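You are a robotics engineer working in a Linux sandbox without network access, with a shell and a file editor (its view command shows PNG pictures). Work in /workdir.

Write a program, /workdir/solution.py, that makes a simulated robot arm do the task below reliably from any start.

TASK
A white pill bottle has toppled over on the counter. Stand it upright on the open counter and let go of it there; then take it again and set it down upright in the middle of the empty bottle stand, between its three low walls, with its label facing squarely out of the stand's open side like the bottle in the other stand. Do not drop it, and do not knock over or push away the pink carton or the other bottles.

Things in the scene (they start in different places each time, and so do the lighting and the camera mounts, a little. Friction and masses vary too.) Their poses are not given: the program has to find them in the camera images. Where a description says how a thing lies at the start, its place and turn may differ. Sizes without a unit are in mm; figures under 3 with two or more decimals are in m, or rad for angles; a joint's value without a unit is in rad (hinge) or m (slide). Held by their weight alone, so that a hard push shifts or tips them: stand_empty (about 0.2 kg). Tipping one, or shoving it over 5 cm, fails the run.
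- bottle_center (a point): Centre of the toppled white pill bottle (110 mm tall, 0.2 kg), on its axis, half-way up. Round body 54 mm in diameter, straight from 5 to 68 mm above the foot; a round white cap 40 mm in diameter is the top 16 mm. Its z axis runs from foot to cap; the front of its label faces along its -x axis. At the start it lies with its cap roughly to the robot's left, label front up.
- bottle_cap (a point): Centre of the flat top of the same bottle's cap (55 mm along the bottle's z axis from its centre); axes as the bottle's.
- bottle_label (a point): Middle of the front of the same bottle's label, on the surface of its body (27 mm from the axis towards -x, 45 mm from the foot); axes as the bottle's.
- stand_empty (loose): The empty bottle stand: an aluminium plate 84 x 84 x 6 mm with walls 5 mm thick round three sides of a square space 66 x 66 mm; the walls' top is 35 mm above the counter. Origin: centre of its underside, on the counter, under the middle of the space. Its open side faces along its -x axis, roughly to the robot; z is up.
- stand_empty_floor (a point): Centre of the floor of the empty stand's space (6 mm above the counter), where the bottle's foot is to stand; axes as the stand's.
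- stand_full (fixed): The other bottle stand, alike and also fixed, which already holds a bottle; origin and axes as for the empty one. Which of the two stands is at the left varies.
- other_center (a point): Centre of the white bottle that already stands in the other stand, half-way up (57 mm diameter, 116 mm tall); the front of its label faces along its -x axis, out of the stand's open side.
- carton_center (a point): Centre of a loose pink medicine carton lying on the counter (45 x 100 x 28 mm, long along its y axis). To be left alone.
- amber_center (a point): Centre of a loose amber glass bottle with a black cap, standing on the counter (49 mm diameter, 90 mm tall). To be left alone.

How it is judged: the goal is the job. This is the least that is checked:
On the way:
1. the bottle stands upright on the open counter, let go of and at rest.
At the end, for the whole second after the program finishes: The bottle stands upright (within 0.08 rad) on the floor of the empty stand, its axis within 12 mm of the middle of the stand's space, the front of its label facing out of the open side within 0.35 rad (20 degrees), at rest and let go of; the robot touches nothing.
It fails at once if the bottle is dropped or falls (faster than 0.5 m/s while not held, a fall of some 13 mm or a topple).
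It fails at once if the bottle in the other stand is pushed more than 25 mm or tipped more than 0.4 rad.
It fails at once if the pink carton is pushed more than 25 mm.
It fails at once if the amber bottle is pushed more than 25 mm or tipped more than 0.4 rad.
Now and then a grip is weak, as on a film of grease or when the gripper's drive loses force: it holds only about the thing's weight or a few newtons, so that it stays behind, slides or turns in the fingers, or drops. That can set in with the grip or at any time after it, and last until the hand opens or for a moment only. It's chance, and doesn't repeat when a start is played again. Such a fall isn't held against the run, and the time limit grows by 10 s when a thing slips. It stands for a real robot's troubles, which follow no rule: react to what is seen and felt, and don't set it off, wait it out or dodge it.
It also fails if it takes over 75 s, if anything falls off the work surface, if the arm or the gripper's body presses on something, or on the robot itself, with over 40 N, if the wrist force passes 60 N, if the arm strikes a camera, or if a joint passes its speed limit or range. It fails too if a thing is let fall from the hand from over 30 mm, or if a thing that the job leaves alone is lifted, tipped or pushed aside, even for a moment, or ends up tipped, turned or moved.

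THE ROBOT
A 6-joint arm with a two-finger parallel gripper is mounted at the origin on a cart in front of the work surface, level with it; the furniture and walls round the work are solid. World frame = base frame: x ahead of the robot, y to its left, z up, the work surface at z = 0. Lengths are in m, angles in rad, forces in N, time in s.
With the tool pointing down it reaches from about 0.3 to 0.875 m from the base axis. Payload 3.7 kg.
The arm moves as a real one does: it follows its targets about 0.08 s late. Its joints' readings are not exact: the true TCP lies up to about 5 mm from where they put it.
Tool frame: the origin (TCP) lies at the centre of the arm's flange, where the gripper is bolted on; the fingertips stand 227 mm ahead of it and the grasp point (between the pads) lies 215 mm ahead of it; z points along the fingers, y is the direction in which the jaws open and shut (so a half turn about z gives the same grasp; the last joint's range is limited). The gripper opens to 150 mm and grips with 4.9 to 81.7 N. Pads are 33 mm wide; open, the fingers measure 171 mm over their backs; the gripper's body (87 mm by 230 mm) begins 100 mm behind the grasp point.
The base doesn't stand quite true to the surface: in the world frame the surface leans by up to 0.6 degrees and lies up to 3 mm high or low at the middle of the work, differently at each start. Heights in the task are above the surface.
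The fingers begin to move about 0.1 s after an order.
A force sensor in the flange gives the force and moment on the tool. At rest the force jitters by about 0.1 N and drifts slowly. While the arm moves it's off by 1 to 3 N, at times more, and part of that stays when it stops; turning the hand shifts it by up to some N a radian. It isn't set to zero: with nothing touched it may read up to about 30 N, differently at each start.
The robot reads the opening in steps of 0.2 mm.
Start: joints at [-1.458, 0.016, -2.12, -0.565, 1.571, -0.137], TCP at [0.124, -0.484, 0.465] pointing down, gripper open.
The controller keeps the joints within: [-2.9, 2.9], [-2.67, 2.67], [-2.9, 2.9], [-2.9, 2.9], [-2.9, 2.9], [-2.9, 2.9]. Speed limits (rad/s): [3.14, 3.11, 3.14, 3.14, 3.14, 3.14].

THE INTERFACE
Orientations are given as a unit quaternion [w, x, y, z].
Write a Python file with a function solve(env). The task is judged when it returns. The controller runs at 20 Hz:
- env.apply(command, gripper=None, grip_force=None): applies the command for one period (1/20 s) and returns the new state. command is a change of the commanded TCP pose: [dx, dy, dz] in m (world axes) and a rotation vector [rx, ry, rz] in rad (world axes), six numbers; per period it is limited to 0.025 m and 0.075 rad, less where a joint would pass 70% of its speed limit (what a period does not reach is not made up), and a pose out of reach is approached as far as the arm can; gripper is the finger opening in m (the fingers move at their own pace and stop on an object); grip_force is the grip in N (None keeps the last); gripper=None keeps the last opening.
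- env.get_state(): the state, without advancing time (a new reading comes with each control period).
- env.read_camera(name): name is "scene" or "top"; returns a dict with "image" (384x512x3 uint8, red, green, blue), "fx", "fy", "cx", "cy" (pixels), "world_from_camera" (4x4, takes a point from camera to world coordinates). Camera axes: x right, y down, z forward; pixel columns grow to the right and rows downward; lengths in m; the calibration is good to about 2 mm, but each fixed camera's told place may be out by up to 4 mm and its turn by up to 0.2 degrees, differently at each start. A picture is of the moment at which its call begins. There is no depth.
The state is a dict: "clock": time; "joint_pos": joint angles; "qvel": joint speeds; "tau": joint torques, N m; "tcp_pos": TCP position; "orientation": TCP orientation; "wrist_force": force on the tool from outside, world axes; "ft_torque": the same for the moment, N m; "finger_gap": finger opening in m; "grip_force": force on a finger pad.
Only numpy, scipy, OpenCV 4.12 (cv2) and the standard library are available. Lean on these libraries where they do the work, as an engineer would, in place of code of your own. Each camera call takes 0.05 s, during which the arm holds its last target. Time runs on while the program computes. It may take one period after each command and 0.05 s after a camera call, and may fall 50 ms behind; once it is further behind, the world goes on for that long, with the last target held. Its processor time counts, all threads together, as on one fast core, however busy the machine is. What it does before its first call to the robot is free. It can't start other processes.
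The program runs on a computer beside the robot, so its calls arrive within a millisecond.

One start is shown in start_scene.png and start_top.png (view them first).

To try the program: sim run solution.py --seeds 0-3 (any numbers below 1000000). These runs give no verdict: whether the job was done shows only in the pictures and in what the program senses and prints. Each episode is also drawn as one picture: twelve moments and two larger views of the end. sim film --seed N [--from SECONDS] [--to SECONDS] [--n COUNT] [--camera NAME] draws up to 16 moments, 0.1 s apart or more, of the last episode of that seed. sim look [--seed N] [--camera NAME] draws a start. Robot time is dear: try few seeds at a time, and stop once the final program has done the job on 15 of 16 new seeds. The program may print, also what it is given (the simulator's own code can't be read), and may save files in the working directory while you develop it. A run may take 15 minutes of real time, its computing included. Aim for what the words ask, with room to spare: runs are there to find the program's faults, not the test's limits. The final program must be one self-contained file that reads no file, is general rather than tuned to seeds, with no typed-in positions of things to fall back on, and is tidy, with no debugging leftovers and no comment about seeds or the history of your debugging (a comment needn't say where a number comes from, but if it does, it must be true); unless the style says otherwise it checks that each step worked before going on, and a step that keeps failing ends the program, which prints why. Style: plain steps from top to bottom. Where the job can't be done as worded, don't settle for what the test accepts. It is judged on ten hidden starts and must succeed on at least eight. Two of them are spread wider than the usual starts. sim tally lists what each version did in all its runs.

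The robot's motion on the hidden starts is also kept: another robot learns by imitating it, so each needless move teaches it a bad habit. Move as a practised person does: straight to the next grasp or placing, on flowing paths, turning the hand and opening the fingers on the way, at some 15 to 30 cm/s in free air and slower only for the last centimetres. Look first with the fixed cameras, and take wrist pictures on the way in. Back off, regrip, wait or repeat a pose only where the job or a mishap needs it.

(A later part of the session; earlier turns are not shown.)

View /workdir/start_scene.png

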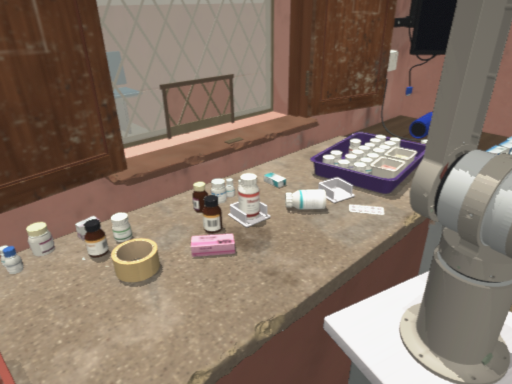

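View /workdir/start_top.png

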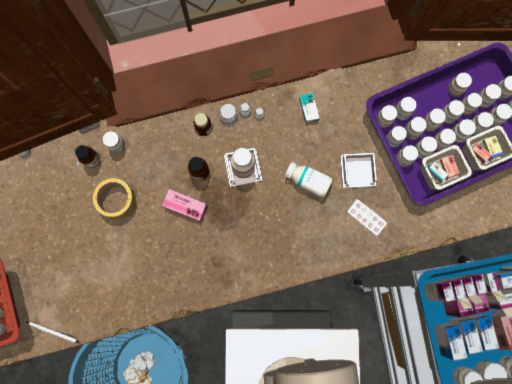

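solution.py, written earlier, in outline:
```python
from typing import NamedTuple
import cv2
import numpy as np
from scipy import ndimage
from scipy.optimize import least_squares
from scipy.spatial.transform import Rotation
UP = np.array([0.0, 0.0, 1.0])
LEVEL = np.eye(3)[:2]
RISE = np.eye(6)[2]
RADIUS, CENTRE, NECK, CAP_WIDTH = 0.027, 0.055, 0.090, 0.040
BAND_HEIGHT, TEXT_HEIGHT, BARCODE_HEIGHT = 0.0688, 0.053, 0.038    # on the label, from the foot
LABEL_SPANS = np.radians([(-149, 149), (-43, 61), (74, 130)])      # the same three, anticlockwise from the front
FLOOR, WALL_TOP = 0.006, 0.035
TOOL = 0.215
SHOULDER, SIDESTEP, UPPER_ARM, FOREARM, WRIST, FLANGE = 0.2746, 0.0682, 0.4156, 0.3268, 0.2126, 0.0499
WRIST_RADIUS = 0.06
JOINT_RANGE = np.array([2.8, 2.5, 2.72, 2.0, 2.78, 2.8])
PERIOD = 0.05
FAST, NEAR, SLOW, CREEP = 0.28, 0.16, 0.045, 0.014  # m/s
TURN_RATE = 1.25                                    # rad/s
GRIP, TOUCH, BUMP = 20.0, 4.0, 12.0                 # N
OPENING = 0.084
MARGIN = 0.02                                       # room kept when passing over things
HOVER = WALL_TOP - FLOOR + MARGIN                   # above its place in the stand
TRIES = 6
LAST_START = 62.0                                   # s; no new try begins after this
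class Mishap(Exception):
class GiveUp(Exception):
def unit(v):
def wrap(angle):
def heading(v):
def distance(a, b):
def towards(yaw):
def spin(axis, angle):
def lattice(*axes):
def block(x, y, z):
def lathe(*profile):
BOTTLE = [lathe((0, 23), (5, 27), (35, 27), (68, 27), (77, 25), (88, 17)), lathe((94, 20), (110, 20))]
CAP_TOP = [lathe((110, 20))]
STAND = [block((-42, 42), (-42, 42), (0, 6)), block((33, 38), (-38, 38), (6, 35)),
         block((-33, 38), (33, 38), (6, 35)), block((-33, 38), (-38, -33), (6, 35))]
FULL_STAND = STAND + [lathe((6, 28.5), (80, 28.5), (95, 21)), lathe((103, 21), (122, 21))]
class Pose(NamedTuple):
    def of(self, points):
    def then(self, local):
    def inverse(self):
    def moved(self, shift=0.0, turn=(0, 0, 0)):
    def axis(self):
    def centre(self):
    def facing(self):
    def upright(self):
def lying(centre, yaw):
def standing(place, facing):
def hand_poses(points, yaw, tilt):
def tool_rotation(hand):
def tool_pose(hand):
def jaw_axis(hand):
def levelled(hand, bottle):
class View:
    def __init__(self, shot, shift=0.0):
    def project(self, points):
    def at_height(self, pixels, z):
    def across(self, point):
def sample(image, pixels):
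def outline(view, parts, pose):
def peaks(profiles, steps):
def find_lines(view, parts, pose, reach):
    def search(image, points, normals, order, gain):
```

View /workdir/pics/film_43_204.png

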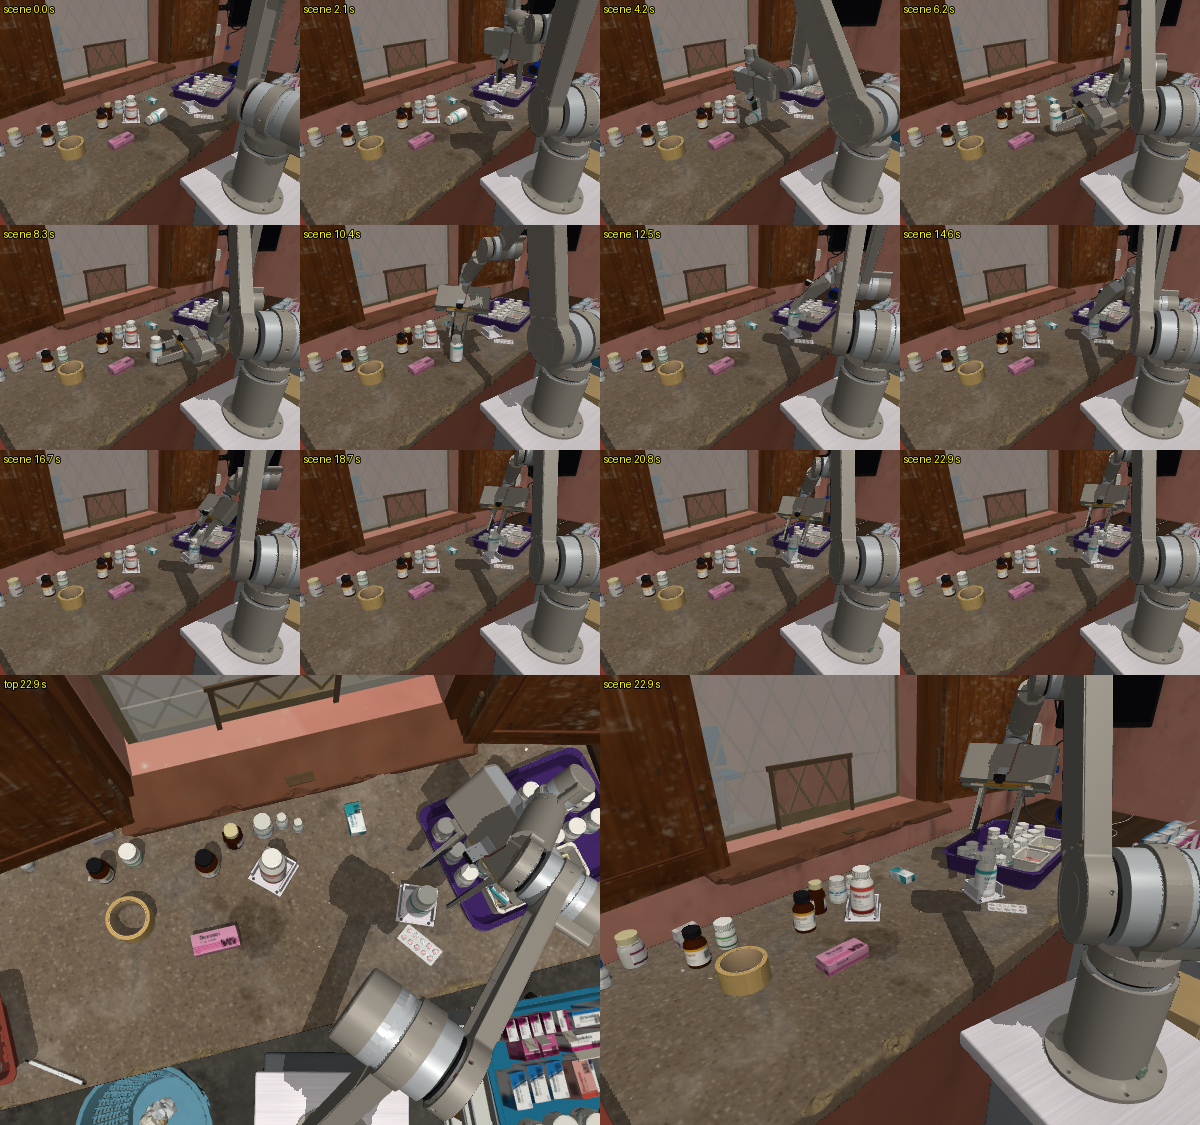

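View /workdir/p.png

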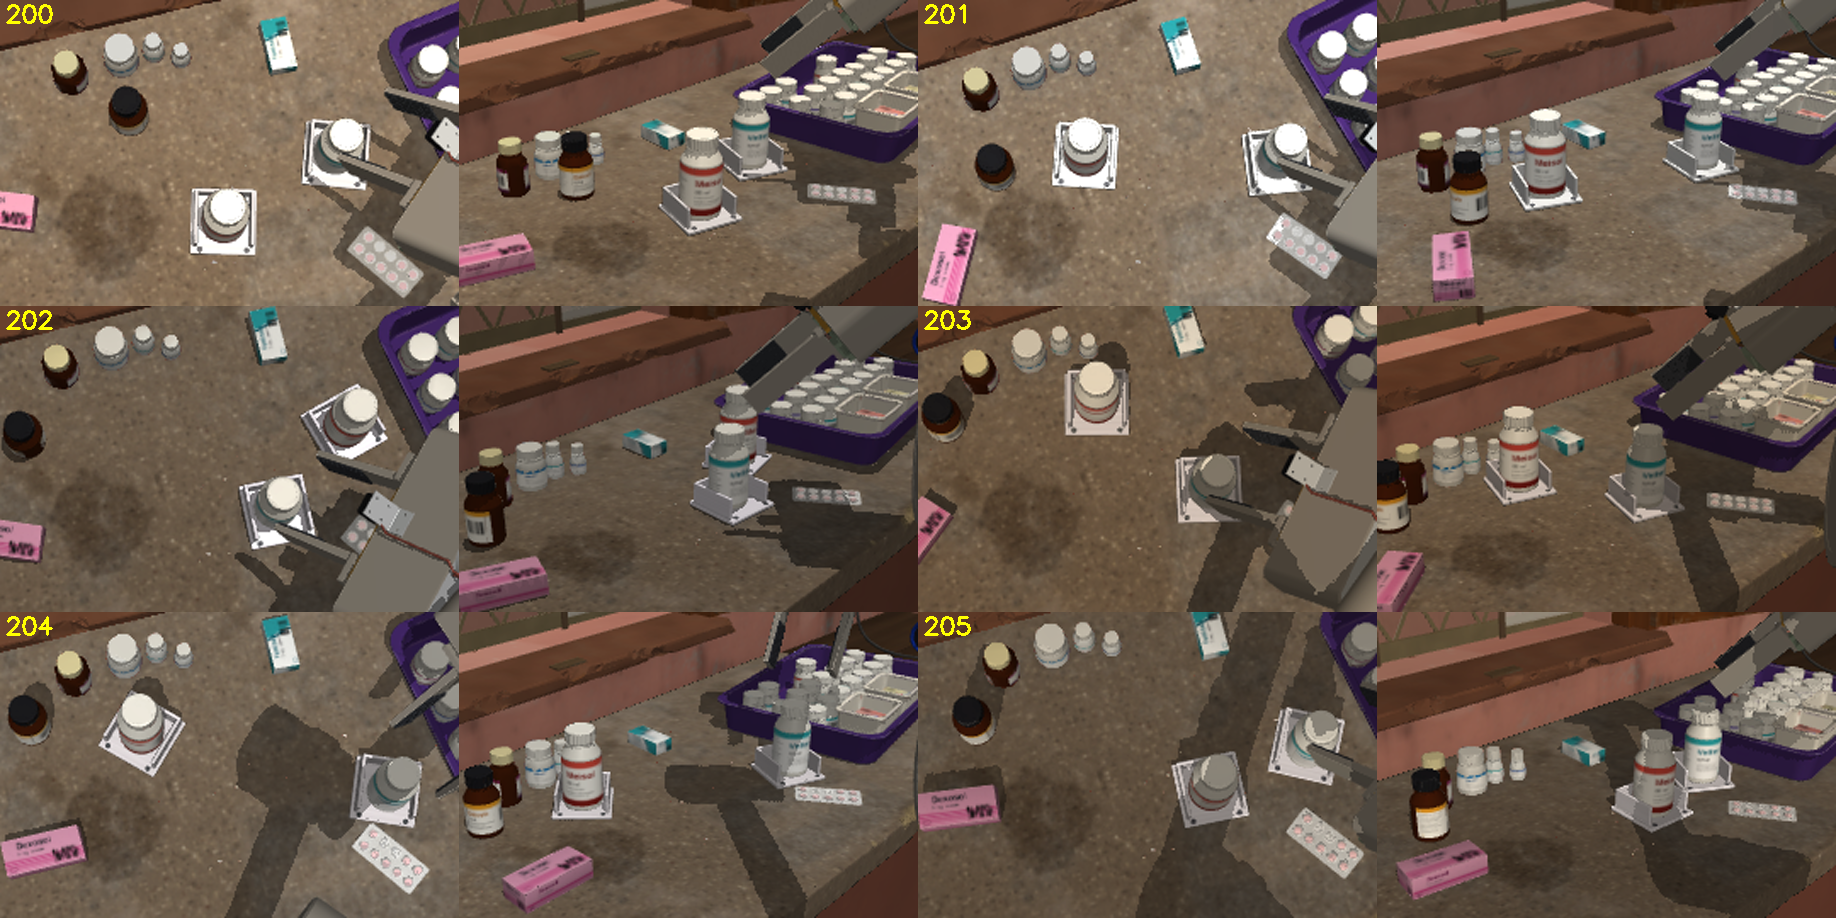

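```bash
cd /workdir; rm -f logs/*; cat solution.py wrap_tail.py > dev.py; sim run dev.py --seeds 204; python3 - <<'E'
import pickle,cv2,numpy as np,glob
l,p=pickle.load(open(sorted(glob.glob('/workdir/logs/*'))[-1],'rb')); T=[]
for s,n,r in p[7:15]:
    im=r['image'][140:230,300:410] if n=='top' else r['image'][130:220,280:390]
    T.append(cv2.resize(im,None,fx=4,fy=4,interpolation=cv2.INTER_CUBIC))
while len(T)%4: T.append(T[0]*0)
cv2.imwrite('/workdir/p.png',np.vstack([np.hstack(T[i:i+4]) for i in range(0,len(T),4)])[...,::-1])
E
cat > t14.py <<'E'
from solution import *
import pickle,glob
D=[pickle.load(open(f'data/s{i}.pkl','rb')) for i in range(12)]
for f in glob.glob('logs/*'):
    p=pickle.load(open(f,'rb'))[1]; D.append({'scene':p[0][2],'top':p[1][2]})
for d in D:
    top,side=View(d['top']),View(d['scene']); st,fs=find_stands(top); o=[]
    for k in (0,1,-1):
        g=st.moved(turn=UP*k*np.pi/2); a,sa=fit([(top,STAND)],g,turns=UP); b,sb=fit([(side,STAND)],a)
        o.append((round(float(sa),2),round(float(sb),2)))
    L=[]
    for k in range(4):
        g=st.moved(turn=UP*k*np.pi/2); P=top.project(g.of(block(np.arange(-38,-25,1),np.linspace(-22,22,9),[20]))); v=sample(top.rgb[...,1],P).reshape(13,9).mean(1)
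        P=top.project(g.of(block(np.arange(-40,-24,1),np.linspace(-20,20,9),[6]))); v=sample(top.rgb[...,1],P).reshape(16,9).mean(1); L.append(int(np.ptp(v)))
    print(round(st.facing,2),o,L)
E
python3 t14.py
```

View /workdir/p.png

```text
seed 204: ran (22.83 s, 0.28 s of it while the program computed)
  peaks (forces smoothed over 0.04 s; joint_speed as a share of its limit): {'wrist_N': 10.85, 'joint_speed': 0.55}
  printed:
          label turned 0.314
     0.30 survey pos [ 0.5193 -0.0164  0.027 ] axis [-0.2765  0.961   0.    ] facing 0.280 STAND pos [ 0.5105 -0.187   0.    ] axis [0. 0. 1.] facing 2.999
     4.13 grip gap 0.0529 force 19.7 hand [0.5102 0.0154 0.03   1.851  0.1745 0.    ]
     6.58 see_in_hand pos [0.4061 0.0966 0.0304] axis [0.0013 0.0051 1.    ] facing -1.500
     7.93 lower short by 0.6 mm hand [ 0.4035  0.097   0.0283  1.3274 -1.3963  0.    ]
          offset [5.7073 0.1978 0.    ]
     8.33 stand_up pos [0.4065 0.0963 0.    ] axis [0. 0. 1.] facing -1.500
    10.13 grip gap 0.0393 force 20.0 hand [ 0.4042  0.0985  0.1102  2.3746 -0.7854  0.    ]
    10.18 take_by_cap pos [0.4065 0.0963 0.    ] axis [-0.018  -0.0186  0.9997] facing -1.500
    12.58 see_in_hand pos [ 0.5125 -0.1931  0.0524] axis [-0.0048 -0.0032  1.    ] facing 2.999
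          label turned 0.183
    14.48 lower short by -1.6 mm hand [ 0.5148 -0.1818  0.1168  0.4033 -0.6479  0.0259]
    14.88 put_in_stand pos [ 0.5105 -0.187   0.006 ] axis [0. 0. 1.] facing 2.999
          label turned -0.340
    15.73 check_placed pos [ 0.5044 -0.1931  0.006 ] axis [0. 0. 1.] facing 2.658
          vs stand: d [-6.0887 -6.0292  6.    ] yaw -0.340
    17.63 grip gap 0.0395 force 20.0 hand [ 0.5036 -0.1875  0.1156  1.7123 -0.6632  0.    ]
    17.68 take_by_cap pos [ 0.5044 -0.1931  0.006 ] axis [-0.0531 -0.0076  0.9986] facing 2.658
    18.73 see_in_hand pos [ 0.5161 -0.1931  0.0558] axis [-0.0429  0.0821  0.9957] facing 3.001
          label turned -0.052
    20.33 lower short by 1.6 mm hand [ 0.5119 -0.1832  0.1165  2.105  -0.6632  0.0537]
    20.68 put_in_stand pos [ 0.5105 -0.187   0.006 ] axis [0. 0. 1.] facing 2.999
          label turned 0.052
    21.53 check_placed pos [ 0.5066 -0.191   0.006 ] axis [0. 0. 1.] facing 3.051
          vs stand: d [-3.8451 -3.9076  6.    ] yaw 0.052
    The bottle stands in the stand, label out.
    end 21.53 shares [0.79, 0.98, 0.85, 0.52, 0.32, 0.74, 0.18, 0.62, 0.81, 0.51, 0.51, 0.6, 0.54, 0.89, 0.54, 0.8, 0.76, 0.49, 0.5]
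    /workdir/logs/1799221663_2692.pkl
seed 204 drawn, picture: /workdir/pics/film_44_204.png
1 run
-3.0 [(0.85, 0.96), (0.83, 0.77), (0.85, 0.89)] [3, 55, 118, 83]
3.1 [(0.71, 0.91), (0.71, 0.76), (0.72, 0.75)] [8, 100, 130, 101]
2.88 [(0.84, 0.59), (0.82, 0.54), (0.81, 0.52)] [12, 112, 118, 116]
2.94 [(0.99, 0.9), (0.96, 0.69), (0.96, 0.9)] [12, 50, 130, 89]
2.94 [(0.86, 0.88), (0.86, 0.71), (0.86, 0.85)] [5, 75, 132, 108]
2.86 [(0.82, 0.8), (0.79, 0.64), (0.88, 0.79)] [4, 137, 150, 115]
3.04 [(0.97, 0.95), (0.98, 0.79), (0.96, 0.88)] [3, 94, 118, 63]
-2.95 [(0.83, 0.72), (0.8, 0.54), (0.82, 0.62)] [5, 105, 148, 79]
3.06 [(0.96, 0.86), (0.96, 0.67), (0.96, 0.78)] [3, 116, 132, 96]
-2.89 [(0.83, 0.97), (0.97, 0.71), (0.83, 0.76)] [8, 161, 112, 151]
-2.94 [(0.77, 0.99), (0.87, 0.8), (0.85, 0.9)] [5, 81, 96, 77]
2.92 [(0.98, 0.74), (0.96, 0.58), (0.96, 0.65)] [12, 62, 52, 76]
3.0 [(0.85, 0.92), (0.82, 0.78), (0.83, 0.81)] [6, 130, 85, 114]
```

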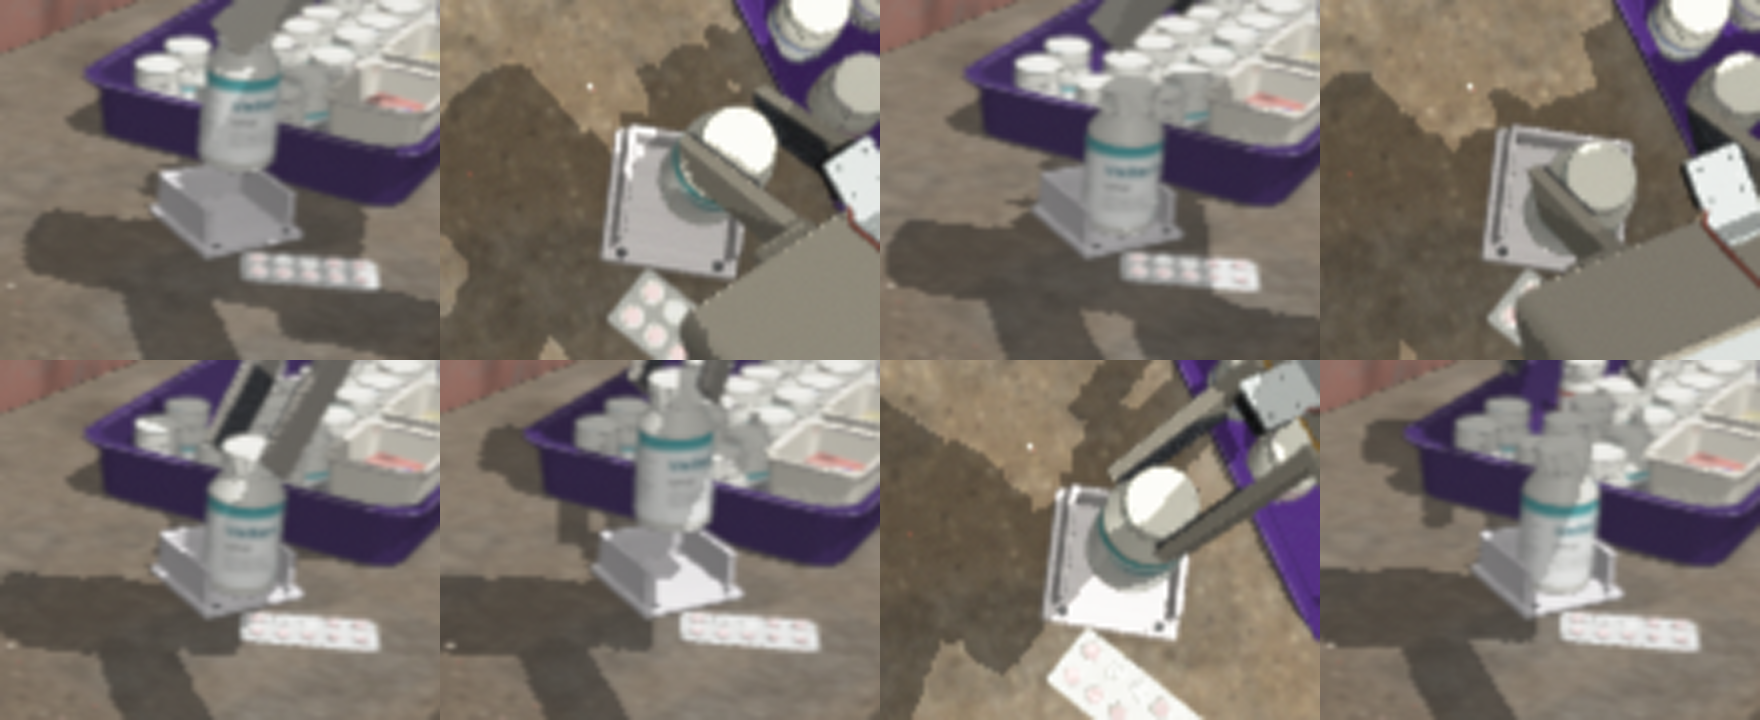

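```bash
cd /workdir; cat -n solution.py | sed -n 1,520p
```

```bash
cd /workdir; cat -n solution.py | sed -n 520,800p
```

```bash
cd /workdir; cat -n solution.py | sed -n '800,$p'; cat wrap_tail.py ed.py t14.py; ls -lt logs | head; ls
```

```text
     1	"""Stand a toppled pill bottle up on the counter, then set it in the empty stand, label out.
     2	
     3	Places are in the top camera's version of the world frame. The arm is a few millimetres off that
     4	frame, so the hand leans aside when it carries the bottle, and the cameras guide it down.
     5	A hand pose is (x, y, z, yaw, tilt, roll): the grasp point, a turn about the vertical, a lean about
     6	the jaws' axis towards the heading `yaw`, and a slight slope of the jaws' axis.
     7	"""
     8	from typing import NamedTuple
     9	
    10	import cv2
    11	import numpy as np
    12	from scipy import ndimage
    13	from scipy.optimize import least_squares
    14	from scipy.spatial.transform import Rotation
    15	
    16	# ---------------------------------------------------------------- sizes and settings
    17	
    18	UP = np.array([0.0, 0.0, 1.0])
    19	LEVEL = np.eye(3)[:2]
    20	RISE = np.eye(6)[2]
    21	
    22	RADIUS, CENTRE, NECK, CAP_WIDTH = 0.027, 0.055, 0.090, 0.040
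    23	BAND_HEIGHT, TEXT_HEIGHT, BARCODE_HEIGHT = 0.0688, 0.053, 0.038    # on the label, from the foot
    24	LABEL_SPANS = np.radians([(-149, 149), (-43, 61), (74, 130)])      # the same three, anticlockwise from the front
    25	FLOOR, WALL_TOP = 0.006, 0.035
    26	
    27	TOOL = 0.215
    28	SHOULDER, SIDESTEP, UPPER_ARM, FOREARM, WRIST, FLANGE = 0.2746, 0.0682, 0.4156, 0.3268, 0.2126, 0.0499
    29	WRIST_RADIUS = 0.06
    30	JOINT_RANGE = np.array([2.8, 2.5, 2.72, 2.0, 2.78, 2.8])
    31	
    32	PERIOD = 0.05
    33	FAST, NEAR, SLOW, CREEP = 0.28, 0.16, 0.045, 0.014  # m/s
    34	TURN_RATE = 1.25                                    # rad/s
    35	GRIP, TOUCH, BUMP = 20.0, 4.0, 12.0                 # N
    36	OPENING = 0.084
    37	MARGIN = 0.02                                       # room kept when passing over things
    38	HOVER = WALL_TOP - FLOOR + MARGIN                   # above its place in the stand
    39	TRIES = 6
    40	LAST_START = 62.0                                   # s; no new try begins after this
    41	
    42	
    43	class Mishap(Exception):
    44	    """A step did not work; the job can go on after a fresh look."""
    45	
    46	
    47	class GiveUp(Exception):
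    48	    """The job cannot go on."""
    49	
    50	
    51	# ---------------------------------------------------------------- geometry
    52	
    53	def unit(v):
    54	    return v / np.linalg.norm(v, axis=-1, keepdims=True)
    55	
    56	
    57	def wrap(angle):
    58	    return (angle + np.pi) % (2 * np.pi) - np.pi
    59	
    60	
    61	def heading(v):
    62	    return np.arctan2(v[1], v[0])
    63	
    64	
    65	def distance(a, b):
    66	    return np.linalg.norm(a[..., :2] - b[..., :2], axis=-1)
    67	
    68	
    69	def towards(yaw):
    70	    return np.stack([np.cos(yaw), np.sin(yaw), 0 * yaw], -1)
    71	
    72	
    73	def spin(axis, angle):
    74	    return Rotation.from_rotvec(np.multiply.outer(angle, axis))
    75	
    76	
    77	def lattice(*axes):
    78	    return np.stack(np.meshgrid(*axes, indexing="ij"), -1).reshape(-1, len(axes)).astype(float)
    79	
    80	
    81	def block(x, y, z):
    82	    """Points of a box, from coordinates in mm."""
    83	    return lattice(x, y, z) / 1000
    84	
    85	
    86	def lathe(*profile):
    87	    """Points of a round solid, from (height, radius) pairs in mm."""
    88	    ring = towards(np.linspace(0, 2 * np.pi, 32, endpoint=False))
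    89	    return np.vstack([ring * r + UP * z for z, r in profile]) / 1000
    90	
    91	
    92	# Each thing is a list of convex parts.
    93	BOTTLE = [lathe((0, 23), (5, 27), (35, 27), (68, 27), (77, 25), (88, 17)), lathe((94, 20), (110, 20))]
    94	CAP_TOP = [lathe((110, 20))]
    95	STAND = [block((-42, 42), (-42, 42), (0, 6)), block((33, 38), (-38, 38), (6, 35)),
    96	         block((-33, 38), (33, 38), (6, 35)), block((-33, 38), (-38, -33), (6, 35))]
    97	FULL_STAND = STAND + [lathe((6, 28.5), (80, 28.5), (95, 21)), lathe((103, 21), (122, 21))]
    98	
    99	
   100	class Pose(NamedTuple):
   101	    rot: Rotation
   102	    pos: np.ndarray
   103	
   104	    def of(self, points):
   105	        return self.rot.apply(points) + self.pos
   106	
   107	    def then(self, local):
   108	        return Pose(self.rot * local.rot, self.of(local.pos))
   109	
   110	    def inverse(self):
   111	        return Pose(self.rot.inv(), -self.rot.inv().apply(self.pos))
   112	
   113	    def moved(self, shift=0.0, turn=(0, 0, 0)):
   114	        """Shifted, and turned by a rotation vector about the point at the bottle's half height."""
   115	        rot = Rotation.from_rotvec(turn) * self.rot
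   116	        return Pose(rot, self.centre + shift - rot.apply(CENTRE * UP))
   117	
   118	    @property
   119	    def axis(self):
   120	        return self.rot.apply(UP)
   121	
   122	    @property
   123	    def centre(self):
   124	        return self.of(CENTRE * UP)
   125	
   126	    @property
   127	    def facing(self):
   128	        """Heading of the label's front, or of a stand's open side."""
   129	        return heading(self.rot.apply([-1, 0, 0]))
   130	
   131	    @property
   132	    def upright(self):
   133	        return self.axis[2] > 0.7
   134	
   135	
   136	def lying(centre, yaw):
   137	    rot = Rotation.from_euler("ZY", [yaw, np.pi / 2])
   138	    return Pose(rot, np.r_[centre[:2], RADIUS] - rot.apply(CENTRE * UP))
   139	
   140	
   141	def standing(place, facing):
   142	    return Pose(spin(UP, facing + np.pi), place)
   143	
   144	
   145	def hand_poses(points, yaw, tilt):
   146	    return np.stack(np.broadcast_arrays(*np.transpose(points), yaw, tilt, 0.0), -1)
   147	
   148	
   149	def tool_rotation(hand):
   150	    return Rotation.from_euler("ZXY", hand[..., [3, 5, 4]] + [0, 0, np.pi])
   151	
   152	
   153	def tool_pose(hand):
   154	    return Pose(tool_rotation(hand), hand[:3])
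   155	
   156	
   157	def jaw_axis(hand):
   158	    return towards(hand[3] + np.pi / 2)
   159	
   160	
   161	def levelled(hand, bottle):
   162	    """The hand pose and the held, nearly upright bottle after turning the hand to make it plumb."""
   163	    tilt, roll = np.arcsin([-bottle.axis @ towards(hand[3]), bottle.axis @ jaw_axis(hand)])
   164	    level = hand + [0, 0, 0, 0, tilt, roll]
   165	    return level, tool_pose(level).then(tool_pose(hand).inverse().then(bottle))
   166	
   167	
   168	# ---------------------------------------------------------------- seeing
   169	
   170	class View:
   171	    """One picture and its camera."""
   172	
   173	    def __init__(self, shot, shift=0.0):
   174	        self.shot = shot
   175	        self.rgb = shot["image"].astype(np.float32)
   176	        self.focal = np.array([shot["fx"], shot["fy"]])
   177	        self.centre = np.array([shot["cx"], shot["cy"]])
   178	        self.axes = shot["world_from_camera"][:3, :3]
   179	        self.eye = shot["world_from_camera"][:3, 3] + shift
   180	        r, g, b = cv2.split(self.rgb)
   181	        self.pale = b - 0.5 * r
   182	        self.teal = (np.minimum(g, b) - r) / (g + 20)
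   183	
   184	    def project(self, points):
   185	        p = (points - self.eye) @ self.axes
   186	        return p[..., :2] / p[..., 2:] * self.focal + self.centre
   187	
   188	    def at_height(self, pixels, z):
   189	        rays = np.c_[(pixels - self.centre) / self.focal, np.ones(len(pixels))] @ self.axes.T
   190	        return self.eye + rays * (z - self.eye[2]) / rays[:, 2:]
   191	
   192	    def across(self, point):
   193	        """The level direction square to the line of sight."""
   194	        return unit(np.cross(UP, point - self.eye))
   195	
   196	
   197	def sample(image, pixels):
   198	    return ndimage.map_coordinates(image, [pixels[..., 1], pixels[..., 0]], order=1, mode="nearest")
   199	
   200	
   201	def outline(view, parts, pose):
   202	    """Model points along a thing's outline in a picture, and the outward normals there."""
   203	    hulls, points, normals = [], [], []
   204	    for part in parts:
   205	        pixels = view.project(pose.of(part)).astype(np.float32)
   206	        corners = cv2.convexHull(pixels, returnPoints=False).ravel()
   207	        corners = np.r_[corners, corners[0]]
   208	        sides = np.diff(pixels[corners], axis=0)
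   209	        along = np.r_[0, np.cumsum(np.linalg.norm(sides, axis=1))]
   210	        steps = np.arange(0.5, along[-1], 1.3)
   211	        points.append(np.stack([np.interp(steps, along, c) for c in part[corners].T], 1))
   212	        normals.append(unit(sides[np.searchsorted(along, steps) - 1]) @ [[0, -1], [1, 0]])
   213	        hulls.append(pixels[corners])
   214	    points, normals = np.vstack(points), np.vstack(normals)
   215	    beyond = (view.project(pose.of(points)) + 1.5 * normals).tolist()
   216	    outer = [all(cv2.pointPolygonTest(hull, p, False) < 0 for hull in hulls) for p in beyond]
   217	    return points[outer], normals[outer]
   218	
   219	
   220	def peaks(profiles, steps):
   221	    """Each profile's highest peak, between the samples, and whether it is a true one above 1."""
   222	    peak = 4 + profiles[:, 4:-4].argmax(1)
   223	    before, at, after = (profiles[np.arange(len(peak)), peak + k] for k in (-1, 0, 1))
   224	    offset = steps[peak] + 0.125 * (before - after) / np.minimum(before - 2 * at + after, -1e-6)
   225	    return offset, (at > 1) & (at >= before) & (at >= after)
   226	
   227	
   228	def find_lines(view, parts, pose, reach):
   229	    """Match a thing's outline, and the bottle's teal band, to the picture within `reach` pixels.
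   230	
   231	    Returns model points, their normals in the picture, the pixels matched, and which were found.
   232	    """
   233	    steps = np.arange(-reach - 1, reach + 1.01, 0.25)
   234	
   235	    def search(image, points, normals, order, gain):
   236	        pixels = view.project(pose.of(points))
   237	        profiles = sample(image, pixels[:, None] + steps[:, None] * normals[:, None])
   238	        offset, found = peaks(gain * ndimage.gaussian_filter1d(profiles, 2, axis=1, order=order), steps)
   239	        return points, normals, pixels + offset[:, None] * normals, found
   240	
   241	    lines = [search(view.pale, *outline(view, parts, pose), order=1, gain=-0.8)]
   242	    if parts is BOTTLE:
   243	        ring = towards(np.arange(0, 6.28, 0.1))
   244	        ring = RADIUS * ring[pose.rot.apply(ring) @ unit(view.eye - pose.centre) > 0.55] + BAND_HEIGHT * UP
   245	        if len(ring):
   246	            along = unit(view.project(pose.of(ring + 0.001 * UP)) - view.project(pose.of(ring)))
   247	            lines.append(search(view.teal, ring, along, order=0, gain=8))
   248	    return [np.concatenate(column) for column in zip(*lines)]
   249	
   250	
   251	def fit(sights, guess, slides=LEVEL, turns=(), reaches=(4, 2.5, 1.5)):
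   252	    """Slide and turn a thing along the given axes until its outline lies on the pictures' edges.
   253	
   254	    `sights` pairs each view with the parts to look for in it. Returns the pose and the share
   255	    of the outline that matched.
   256	    """
   257	    slides, turns = np.reshape(slides, (-1, 3)), np.reshape(turns, (-1, 3))
   258	
   259	    def pose_at(x):    # one unit moves the outline by about a millimetre
   260	        return guess.moved(x[:len(slides)] @ slides / 1000, x[len(slides):] @ turns / 40)
   261	
   262	    def misfit(x):
   263	        pose = pose_at(x)
   264	        gaps = [np.vecdot(view.project(pose.of(points)) - pixels, normals)[found]
   265	                for (view, _), (points, normals, pixels, found) in zip(sights, lines)]
   266	        return np.concatenate(gaps + [0.03 * x])
   267	
   268	    x = np.zeros(len(slides) + len(turns))
   269	    for reach in reaches:
   270	        lines = [find_lines(view, parts, pose_at(x), reach) for view, parts in sights]
   271	        x = least_squares(misfit, x, loss="soft_l1", f_scale=0.15 * reach, x_scale=10, max_nfev=5).x
   272	    return pose_at(x), (abs(misfit(x)[:-len(x)]) < 0.8).sum() / sum(len(line[0]) for line in lines)
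   273	
   274	
   275	def round_the_label(view, image, bottle, heights, angles):
   276	    """An image's values round the bottle's body, and how squarely each angle faces the camera."""
   277	    normals = -towards(angles)
   278	    points = bottle.of((RADIUS * normals + np.multiply.outer(heights, UP)[:, None]).reshape(-1, 3))
   279	    values = sample(image, view.project(points)).reshape(len(heights), -1)
   280	    return values, bottle.rot.apply(normals) @ unit(view.eye - bottle.centre)
   281	
   282	
   283	def shows_band(views, bottle):
   284	    """Whether some of the teal band is where this pose of the bottle puts it."""
   285	    for view in views:
   286	        heights = BAND_HEIGHT + np.array([0, -0.008, 0.008])
   287	        teal, facing = round_the_label(view, view.teal, bottle, heights, np.arange(0, 6.28, 0.1))
   288	        if np.sum((teal[0] - teal[1:].max(0) > 0.1) & (facing > 0.4)) >= 3:
   289	            return True
   290	    return False
   291	
   292	
   293	def read_label(view, bottle):
   294	    """The bottle, turned about its axis so that its band, lettering and barcode match the picture."""
   295	    seen, _ = fit([(view, BOTTLE)], bottle, unit(np.cross(bottle.axis, view.eye - bottle.centre)), reaches=[2])
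   296	    angles = np.radians(np.arange(0, 360, 1.5))
   297	    heights = [BAND_HEIGHT, TEXT_HEIGHT - 0.002, TEXT_HEIGHT, TEXT_HEIGHT + 0.002, BARCODE_HEIGHT, 0.061]
   298	    teal, facing = round_the_label(view, view.teal, seen, heights, angles)
   299	    green, _ = round_the_label(view, view.rgb[..., 1], seen, heights, angles)
   300	    weight = (facing > 0.42) * facing * (abs(teal[4]) < 0.1) * (green[5] > 70)
   301	    text = ndimage.gaussian_filter1d(teal[1:4].mean(0) - teal[4], 2, mode="wrap")
   302	    ink = [(teal[0] - teal[4]) / 0.3, text / max(0.6 * (text * (weight > 0)).max(), 0.03),
   303	           (0.9 - green[4] / (green[5] + 1)) / 0.25]
   304	    marks = np.array([(angles - angles[:, None] - span[0]) % (2 * np.pi) < np.ptp(span) for span in LABEL_SPANS])
   305	    match = np.einsum("kta,ka->t", marks, weight * (2 * np.clip(ink, 0, 1) - 1))
   306	    match += 1.5 * np.cos(angles)    # where the picture leaves it open, keep to what was known
   307	    return bottle.moved(turn=angles[match.argmax()] * bottle.axis)
   308	
   309	
   310	# ---------------------------------------------------------------- the counter's map
   311	
   312	CELL = 0.002
   313	MAP_CORNER, MAP_SIZE = np.array([0.14, -0.44]), (360, 460)
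   314	MAP = (lattice(*map(range, MAP_SIZE), [0]) * CELL + np.r_[MAP_CORNER, 0]).reshape(*MAP_SIZE, 3)
   315	LOW, BOTTLE_HIGH, HIGH, TROLLEY_HIGH = 0.028, 0.095, 0.14, 0.2    # bounds on the clutter's heights
   316	HEIGHTS = np.array([FLOOR, LOW, WALL_TOP, 0.065, BOTTLE_HIGH, 0.122, HIGH, TROLLEY_HIGH])
   317	
   318	
   319	def plan_view(view, image, z=0.0):
   320	    """An image resampled on the map's cells, at height z."""
   321	    corners = np.float32([[0, 0], [100, 0], [0, 100], [100, 100]])
   322	    pixels = view.project(MAP[0, 0] + np.c_[corners[:, ::-1] * CELL, np.full(4, z)])
   323	    warp = cv2.getPerspectiveTransform(corners, pixels.astype(np.float32))
   324	    return cv2.warpPerspective(image, warp, MAP_SIZE[::-1], flags=cv2.INTER_LINEAR | cv2.WARP_INVERSE_MAP,
   325	                               borderMode=cv2.BORDER_REPLICATE)
   326	
   327	
   328	def counter_mask(view):
   329	    """The pixels that have the counter's colour, in light or in shadow."""
   330	    r, g, b = cv2.split(np.log(cv2.GaussianBlur(view.rgb, (0, 0), 0.7) + 4))
   331	    middle = view.project(MAP[100:260:4, 70:-70:4])
   332	    redder, yellower, brighter = (c - np.median(sample(c, middle)) for c in (r - g, g - b, g))
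   333	    return np.float32((abs(redder) < 0.09) & (abs(yellower) < 0.13) & (brighter > -1) & (brighter < 0.35))
   334	
   335	
   336	def silhouettes(top, z, beyond, yaws, count):
   337	    """The best places for a pale shape ringed by counter, at height z, as (score, place, yaw).
   338	
   339	    `beyond` gives, for points in the shape's own axes, how far outside of it they lie.
   340	    """
   341	    counter = counter_mask(top)
   342	    r, g, b = cv2.split(top.rgb)
   343	    pale = (1 - counter) * (abs(r - g) + abs(g - b) < 0.3 * g)
   344	    pale, bare = (np.pad(plan_view(top, mask, z)[::2, ::2], 18) for mask in (pale, counter))
   345	    cells = MAP[::2, ::2]
   346	    patch = lattice(range(-18, 19), range(-18, 19), [0]) * 2 * CELL
   347	    scores = []
   348	    for yaw in yaws:
   349	        gap = beyond(spin(UP, -yaw).apply(patch)).reshape(37, 37)
   350	        rim, ring = np.float32((gap > -0.014) & (gap < 0)), np.float32((gap > 0.004) & (gap < 0.012))
   351	        scores.append(cv2.matchTemplate(pale, rim / rim.sum(), cv2.TM_CCORR)
   352	                      * cv2.matchTemplate(bare, ring / ring.sum(), cv2.TM_CCORR))
   353	    score, best_yaw = np.max(scores, 0), yaws[np.argmax(scores, 0)]
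   354	    found = []
   355	    for _ in range(count):
   356	        peak = np.unravel_index(score.argmax(), score.shape)
   357	        found.append((score[peak], cells[peak], best_yaw[peak]))
   358	        score[distance(cells, cells[peak]) < 0.06] = 0
   359	    return found
   360	
   361	
   362	def find_stands(top):
   363	    """The empty and the full stand: two pale squares, one with a red label in it."""
   364	    squares = silhouettes(top, 0.015, lambda p: abs(p).max(1) - 0.042, np.radians(np.arange(-40, 45, 10)), 2)
   365	    if squares[-1][0] < 0.55:
   366	        raise GiveUp("the two stands were not found")
   367	    redness = top.rgb @ np.float32([1, -2, 1])
   368	    body = lathe(*[(z, 27) for z in range(10, 90, 5)])
   369	    guesses = sorted((Pose(spin(UP, yaw), place) for _, place, yaw in squares),
   370	                     key=lambda stand: np.percentile(sample(redness, top.project(stand.of(body))), 95))
   371	    return [fit([(top, parts)], guess, turns=UP)[0] for parts, guess in zip((STAND, FULL_STAND), guesses)]
   372	
   373	
   374	def find_lying(top):
   375	    """The bottle lying anywhere on the counter, or None."""
   376	    def beyond(p):
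   377	        return np.maximum(abs(p[:, 0]) - CENTRE, abs(p[:, 1]) - np.interp(p[:, 0], (0.015, 0.035), (RADIUS, 0.02)))
   378	
   379	    best, best_share = None, 0.5
   380	    for _, place, yaw in silhouettes(top, RADIUS, beyond, np.radians(np.arange(0, 360, 15)), 5):
   381	        for cap in (yaw, yaw + np.pi):
   382	            bottle, share = fit([(top, BOTTLE)], lying(place, cap), turns=UP)
   383	            if share > best_share and shows_band([top], bottle):
   384	                best, best_share = bottle, share
   385	        if best_share > 0.75:
   386	            break
   387	    return best
   388	
   389	
   390	def find_standing(top, side, counter):
   391	    """The bottle standing in the empty stand or on what was bare counter, found by its cap, or None."""
   392	    bright = plan_view(top, top.rgb[..., 2], 0.112)
   393	    cap = cv2.blur(bright, (15, 15)) * ((counter.room > 0.015) | (distance(MAP, counter.stand.pos) < 0.015))
   394	    for _ in range(3):
   395	        place = MAP[np.unravel_index(cap.argmax(), cap.shape)]
   396	        cap[distance(MAP, place) < 0.04] = 0
   397	        floor = FLOOR * (distance(place, counter.stand.pos) < 0.03)
   398	        bottle, share = fit([(top, CAP_TOP)], standing(place + floor * UP, 0.0), reaches=(6, 4, 2, 1.5))
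   399	        if share > 0.55 and (shows_band([side], bottle) or fit([(top, BOTTLE)], bottle)[1] > 0.75
   400	                             or share > 0.8 and counter.hides_label(side, bottle)):
   401	            return bottle
   402	    return None
   403	
   404	
   405	def cells_of(points):
   406	    return np.clip(np.rint((points[..., :2] - MAP_CORNER) / CELL).astype(int), 0, np.array(MAP_SIZE) - 1)
   407	
   408	
   409	def distance_to(mask):
   410	    return cv2.distanceTransform(np.uint8(~mask), cv2.DIST_L2, 5) * CELL
   411	
   412	
   413	def filled(mask, least, grow):
   414	    """The convex hulls of a mask's patches of at least `least` pixels, grown by `grow` pixels."""
   415	    hulls = np.zeros(mask.shape, np.uint8)
   416	    for contour in cv2.findContours(np.uint8(mask), cv2.RETR_EXTERNAL, cv2.CHAIN_APPROX_SIMPLE)[0]:
   417	        if cv2.contourArea(contour) >= least:
   418	            cv2.fillConvexPoly(hulls, cv2.convexHull(contour), 1)
   419	    return cv2.dilate(hulls, np.ones((2 * grow + 1, 2 * grow + 1)))
   420	
   421	
   422	def clutter_heights(top, side, known):
   423	    """For each pixel of the top picture, how tall the thing there may be, leaving out the known things."""
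   424	    r, g, b = cv2.split(top.rgb)
   425	    carton = filled((r > 1.15 * g) & (r > b) & (b > g) & (g > 60), 200, 3)
   426	    things = np.uint8((counter_mask(top) == 0) & (carton == 0))
   427	    for parts, pose in known:
   428	        for part in parts:
   429	            hull = cv2.convexHull(np.int32(np.rint(top.project(pose.of(part)))))
   430	            cv2.fillConvexPoly(things, hull, 0)
   431	            cv2.polylines(things, [hull], True, 0, 5)
   432	    tallest = np.float32(LOW * carton)
   433	    side_counter = counter_mask(side)
   434	    _, labels, stats, _ = cv2.connectedComponentsWithStats(things)
   435	    for k in 1 + np.flatnonzero(stats[1:, cv2.CC_STAT_AREA] >= 20):
   436	        patch = labels == k
   437	        pixels = np.argwhere(patch)[:, ::-1]
   438	        just_over = side.project(top.at_height(pixels, LOW))
   439	        white = np.median(b[patch]) > 0.75 * np.median(r[patch]) > 90
   440	        if len(pixels) > 3000:    # the tray, the window sill
   441	            tallest[patch] = HIGH
   442	        elif len(pixels) > 400 and white and sample(side_counter, just_over).mean() > 0.3:
   443	            tallest[patch] = LOW    # the scene camera sees counter just over it
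   444	        else:    # filled in, as glints on dark glass can pass for counter
   445	            tallest = np.maximum(tallest, np.float32(BOTTLE_HIGH) * filled(patch, 0, 0))
   446	    return tallest
   447	
   448	
   449	def trolley_cells(top):
   450	    """The cells under the blue tray of boxes on the trolley beside the robot."""
   451	    r, g, b = cv2.split(top.rgb)
   452	    tray = filled(cv2.dilate(np.uint8((b > 2 * r + 20) & (g > 2 * r + 10)), np.ones((11, 11))), 1000, 0)
   453	    return (plan_view(top, tray) | plan_view(top, tray, TROLLEY_HIGH)) > 0
   454	
   455	
   456	class Counter:
   457	    """What stands on the counter: the two stands, and an upper bound on the height of all else."""
   458	
   459	    def __init__(self, top, side, stand, full_stand, bottle):
   460	        self.full_stand = full_stand
   461	        tallest = clutter_heights(top, side, [(STAND, stand), (FULL_STAND, full_stand), (BOTTLE, bottle)])
   462	        _, labels, stats, _ = cv2.connectedComponentsWithStats(np.uint8(plan_view(top, tallest) == 0))
   463	        self.bare = labels == 1 + stats[1:, cv2.CC_STAT_AREA].argmax()
   464	        solid = np.cumsum(self.bare, axis=0) > 10    # behind the counter's chipped front edge
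   465	        self.clutter = TROLLEY_HIGH * (~solid & trolley_cells(top))
   466	
   467	        # A cell's column is solid up to the height at which the top camera sees past it.
   468	        for below, height in zip(np.r_[0, HEIGHTS], HEIGHTS):
   469	            solid &= plan_view(top, tallest, below) > below + 0.001
   470	            self.clutter[solid] = height
   471	        self.set_stand(stand)
   472	
   473	    def set_stand(self, stand):
   474	        self.stand = stand
   475	        height = self.clutter.copy()
   476	        for parts, pose in ((STAND, stand), (FULL_STAND, self.full_stand)):
   477	            for part in parts:
   478	                footprint = np.zeros(MAP_SIZE, np.uint8)
   479	                cv2.fillConvexPoly(footprint, cv2.convexHull(np.int32(cells_of(pose.of(part))[:, ::-1])), 1)
   480	                height = np.maximum(height, footprint * part[:, 2].max())
   481	        self.gaps = np.stack([distance_to(height > below + 0.001) for below in np.r_[0, HEIGHTS[:-1]]], -1)
   482	        self.room = distance_to((height > 0) | ~self.bare)
   483	
   484	    def find_stand_again(self, top):
   485	        """The empty stand is loose: follow it if it has been nudged."""
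   486	        stand, share = fit([(top, STAND)], self.stand, turns=UP, reaches=(6, 3, 1.5))
   487	        nudged = distance(stand.pos, self.stand.pos) > 0.002 or abs(wrap(stand.facing - self.stand.facing)) > 0.04
   488	        if share > 0.55 and nudged:
   489	            self.set_stand(stand)
   490	
   491	    def clearance(self, points):
   492	        """Distance from each point to the nearest thing on the counter."""
   493	        cells = cells_of(points)
   494	        above = np.maximum(points[..., 2:] - HEIGHTS, 0)
   495	        return np.sqrt((self.gaps[cells[..., 0], cells[..., 1]] ** 2 + above ** 2).min(-1))
   496	
   497	    def hides_label(self, view, bottle):
   498	        """Whether something stands between a camera and the standing bottle's label."""
   499	        label = bottle.of(TEXT_HEIGHT * UP)
   500	        return self.clearance(label + np.arange(0.05, 0.4, 0.01)[:, None] * unit(view.eye - label)).min() < 0.015
   501	
   502	
   503	class Cameras:
   504	    """Both cameras, the scene one shifted to agree with the top one at the nearest landmark."""
   505	
   506	    def __init__(self, env):
   507	        self.env = env
   508	        self.landmarks = []
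   509	        self.eyes = {}
   510	
   511	    def side(self, near):
   512	        return self.aligned(self.env.read_camera("scene"), near)
   513	
   514	    def look(self, near):
   515	        side, top = self.side(near), View(self.env.read_camera("top"))
   516	        self.eyes = {"top": top.eye, "scene": side.eye}
   517	        return top, side
   518	
   519	    def aligned(self, shot, near):
   520	        _, shift = min(self.landmarks, key=lambda mark: distance(mark[0], near), default=(None, 0.0))
```

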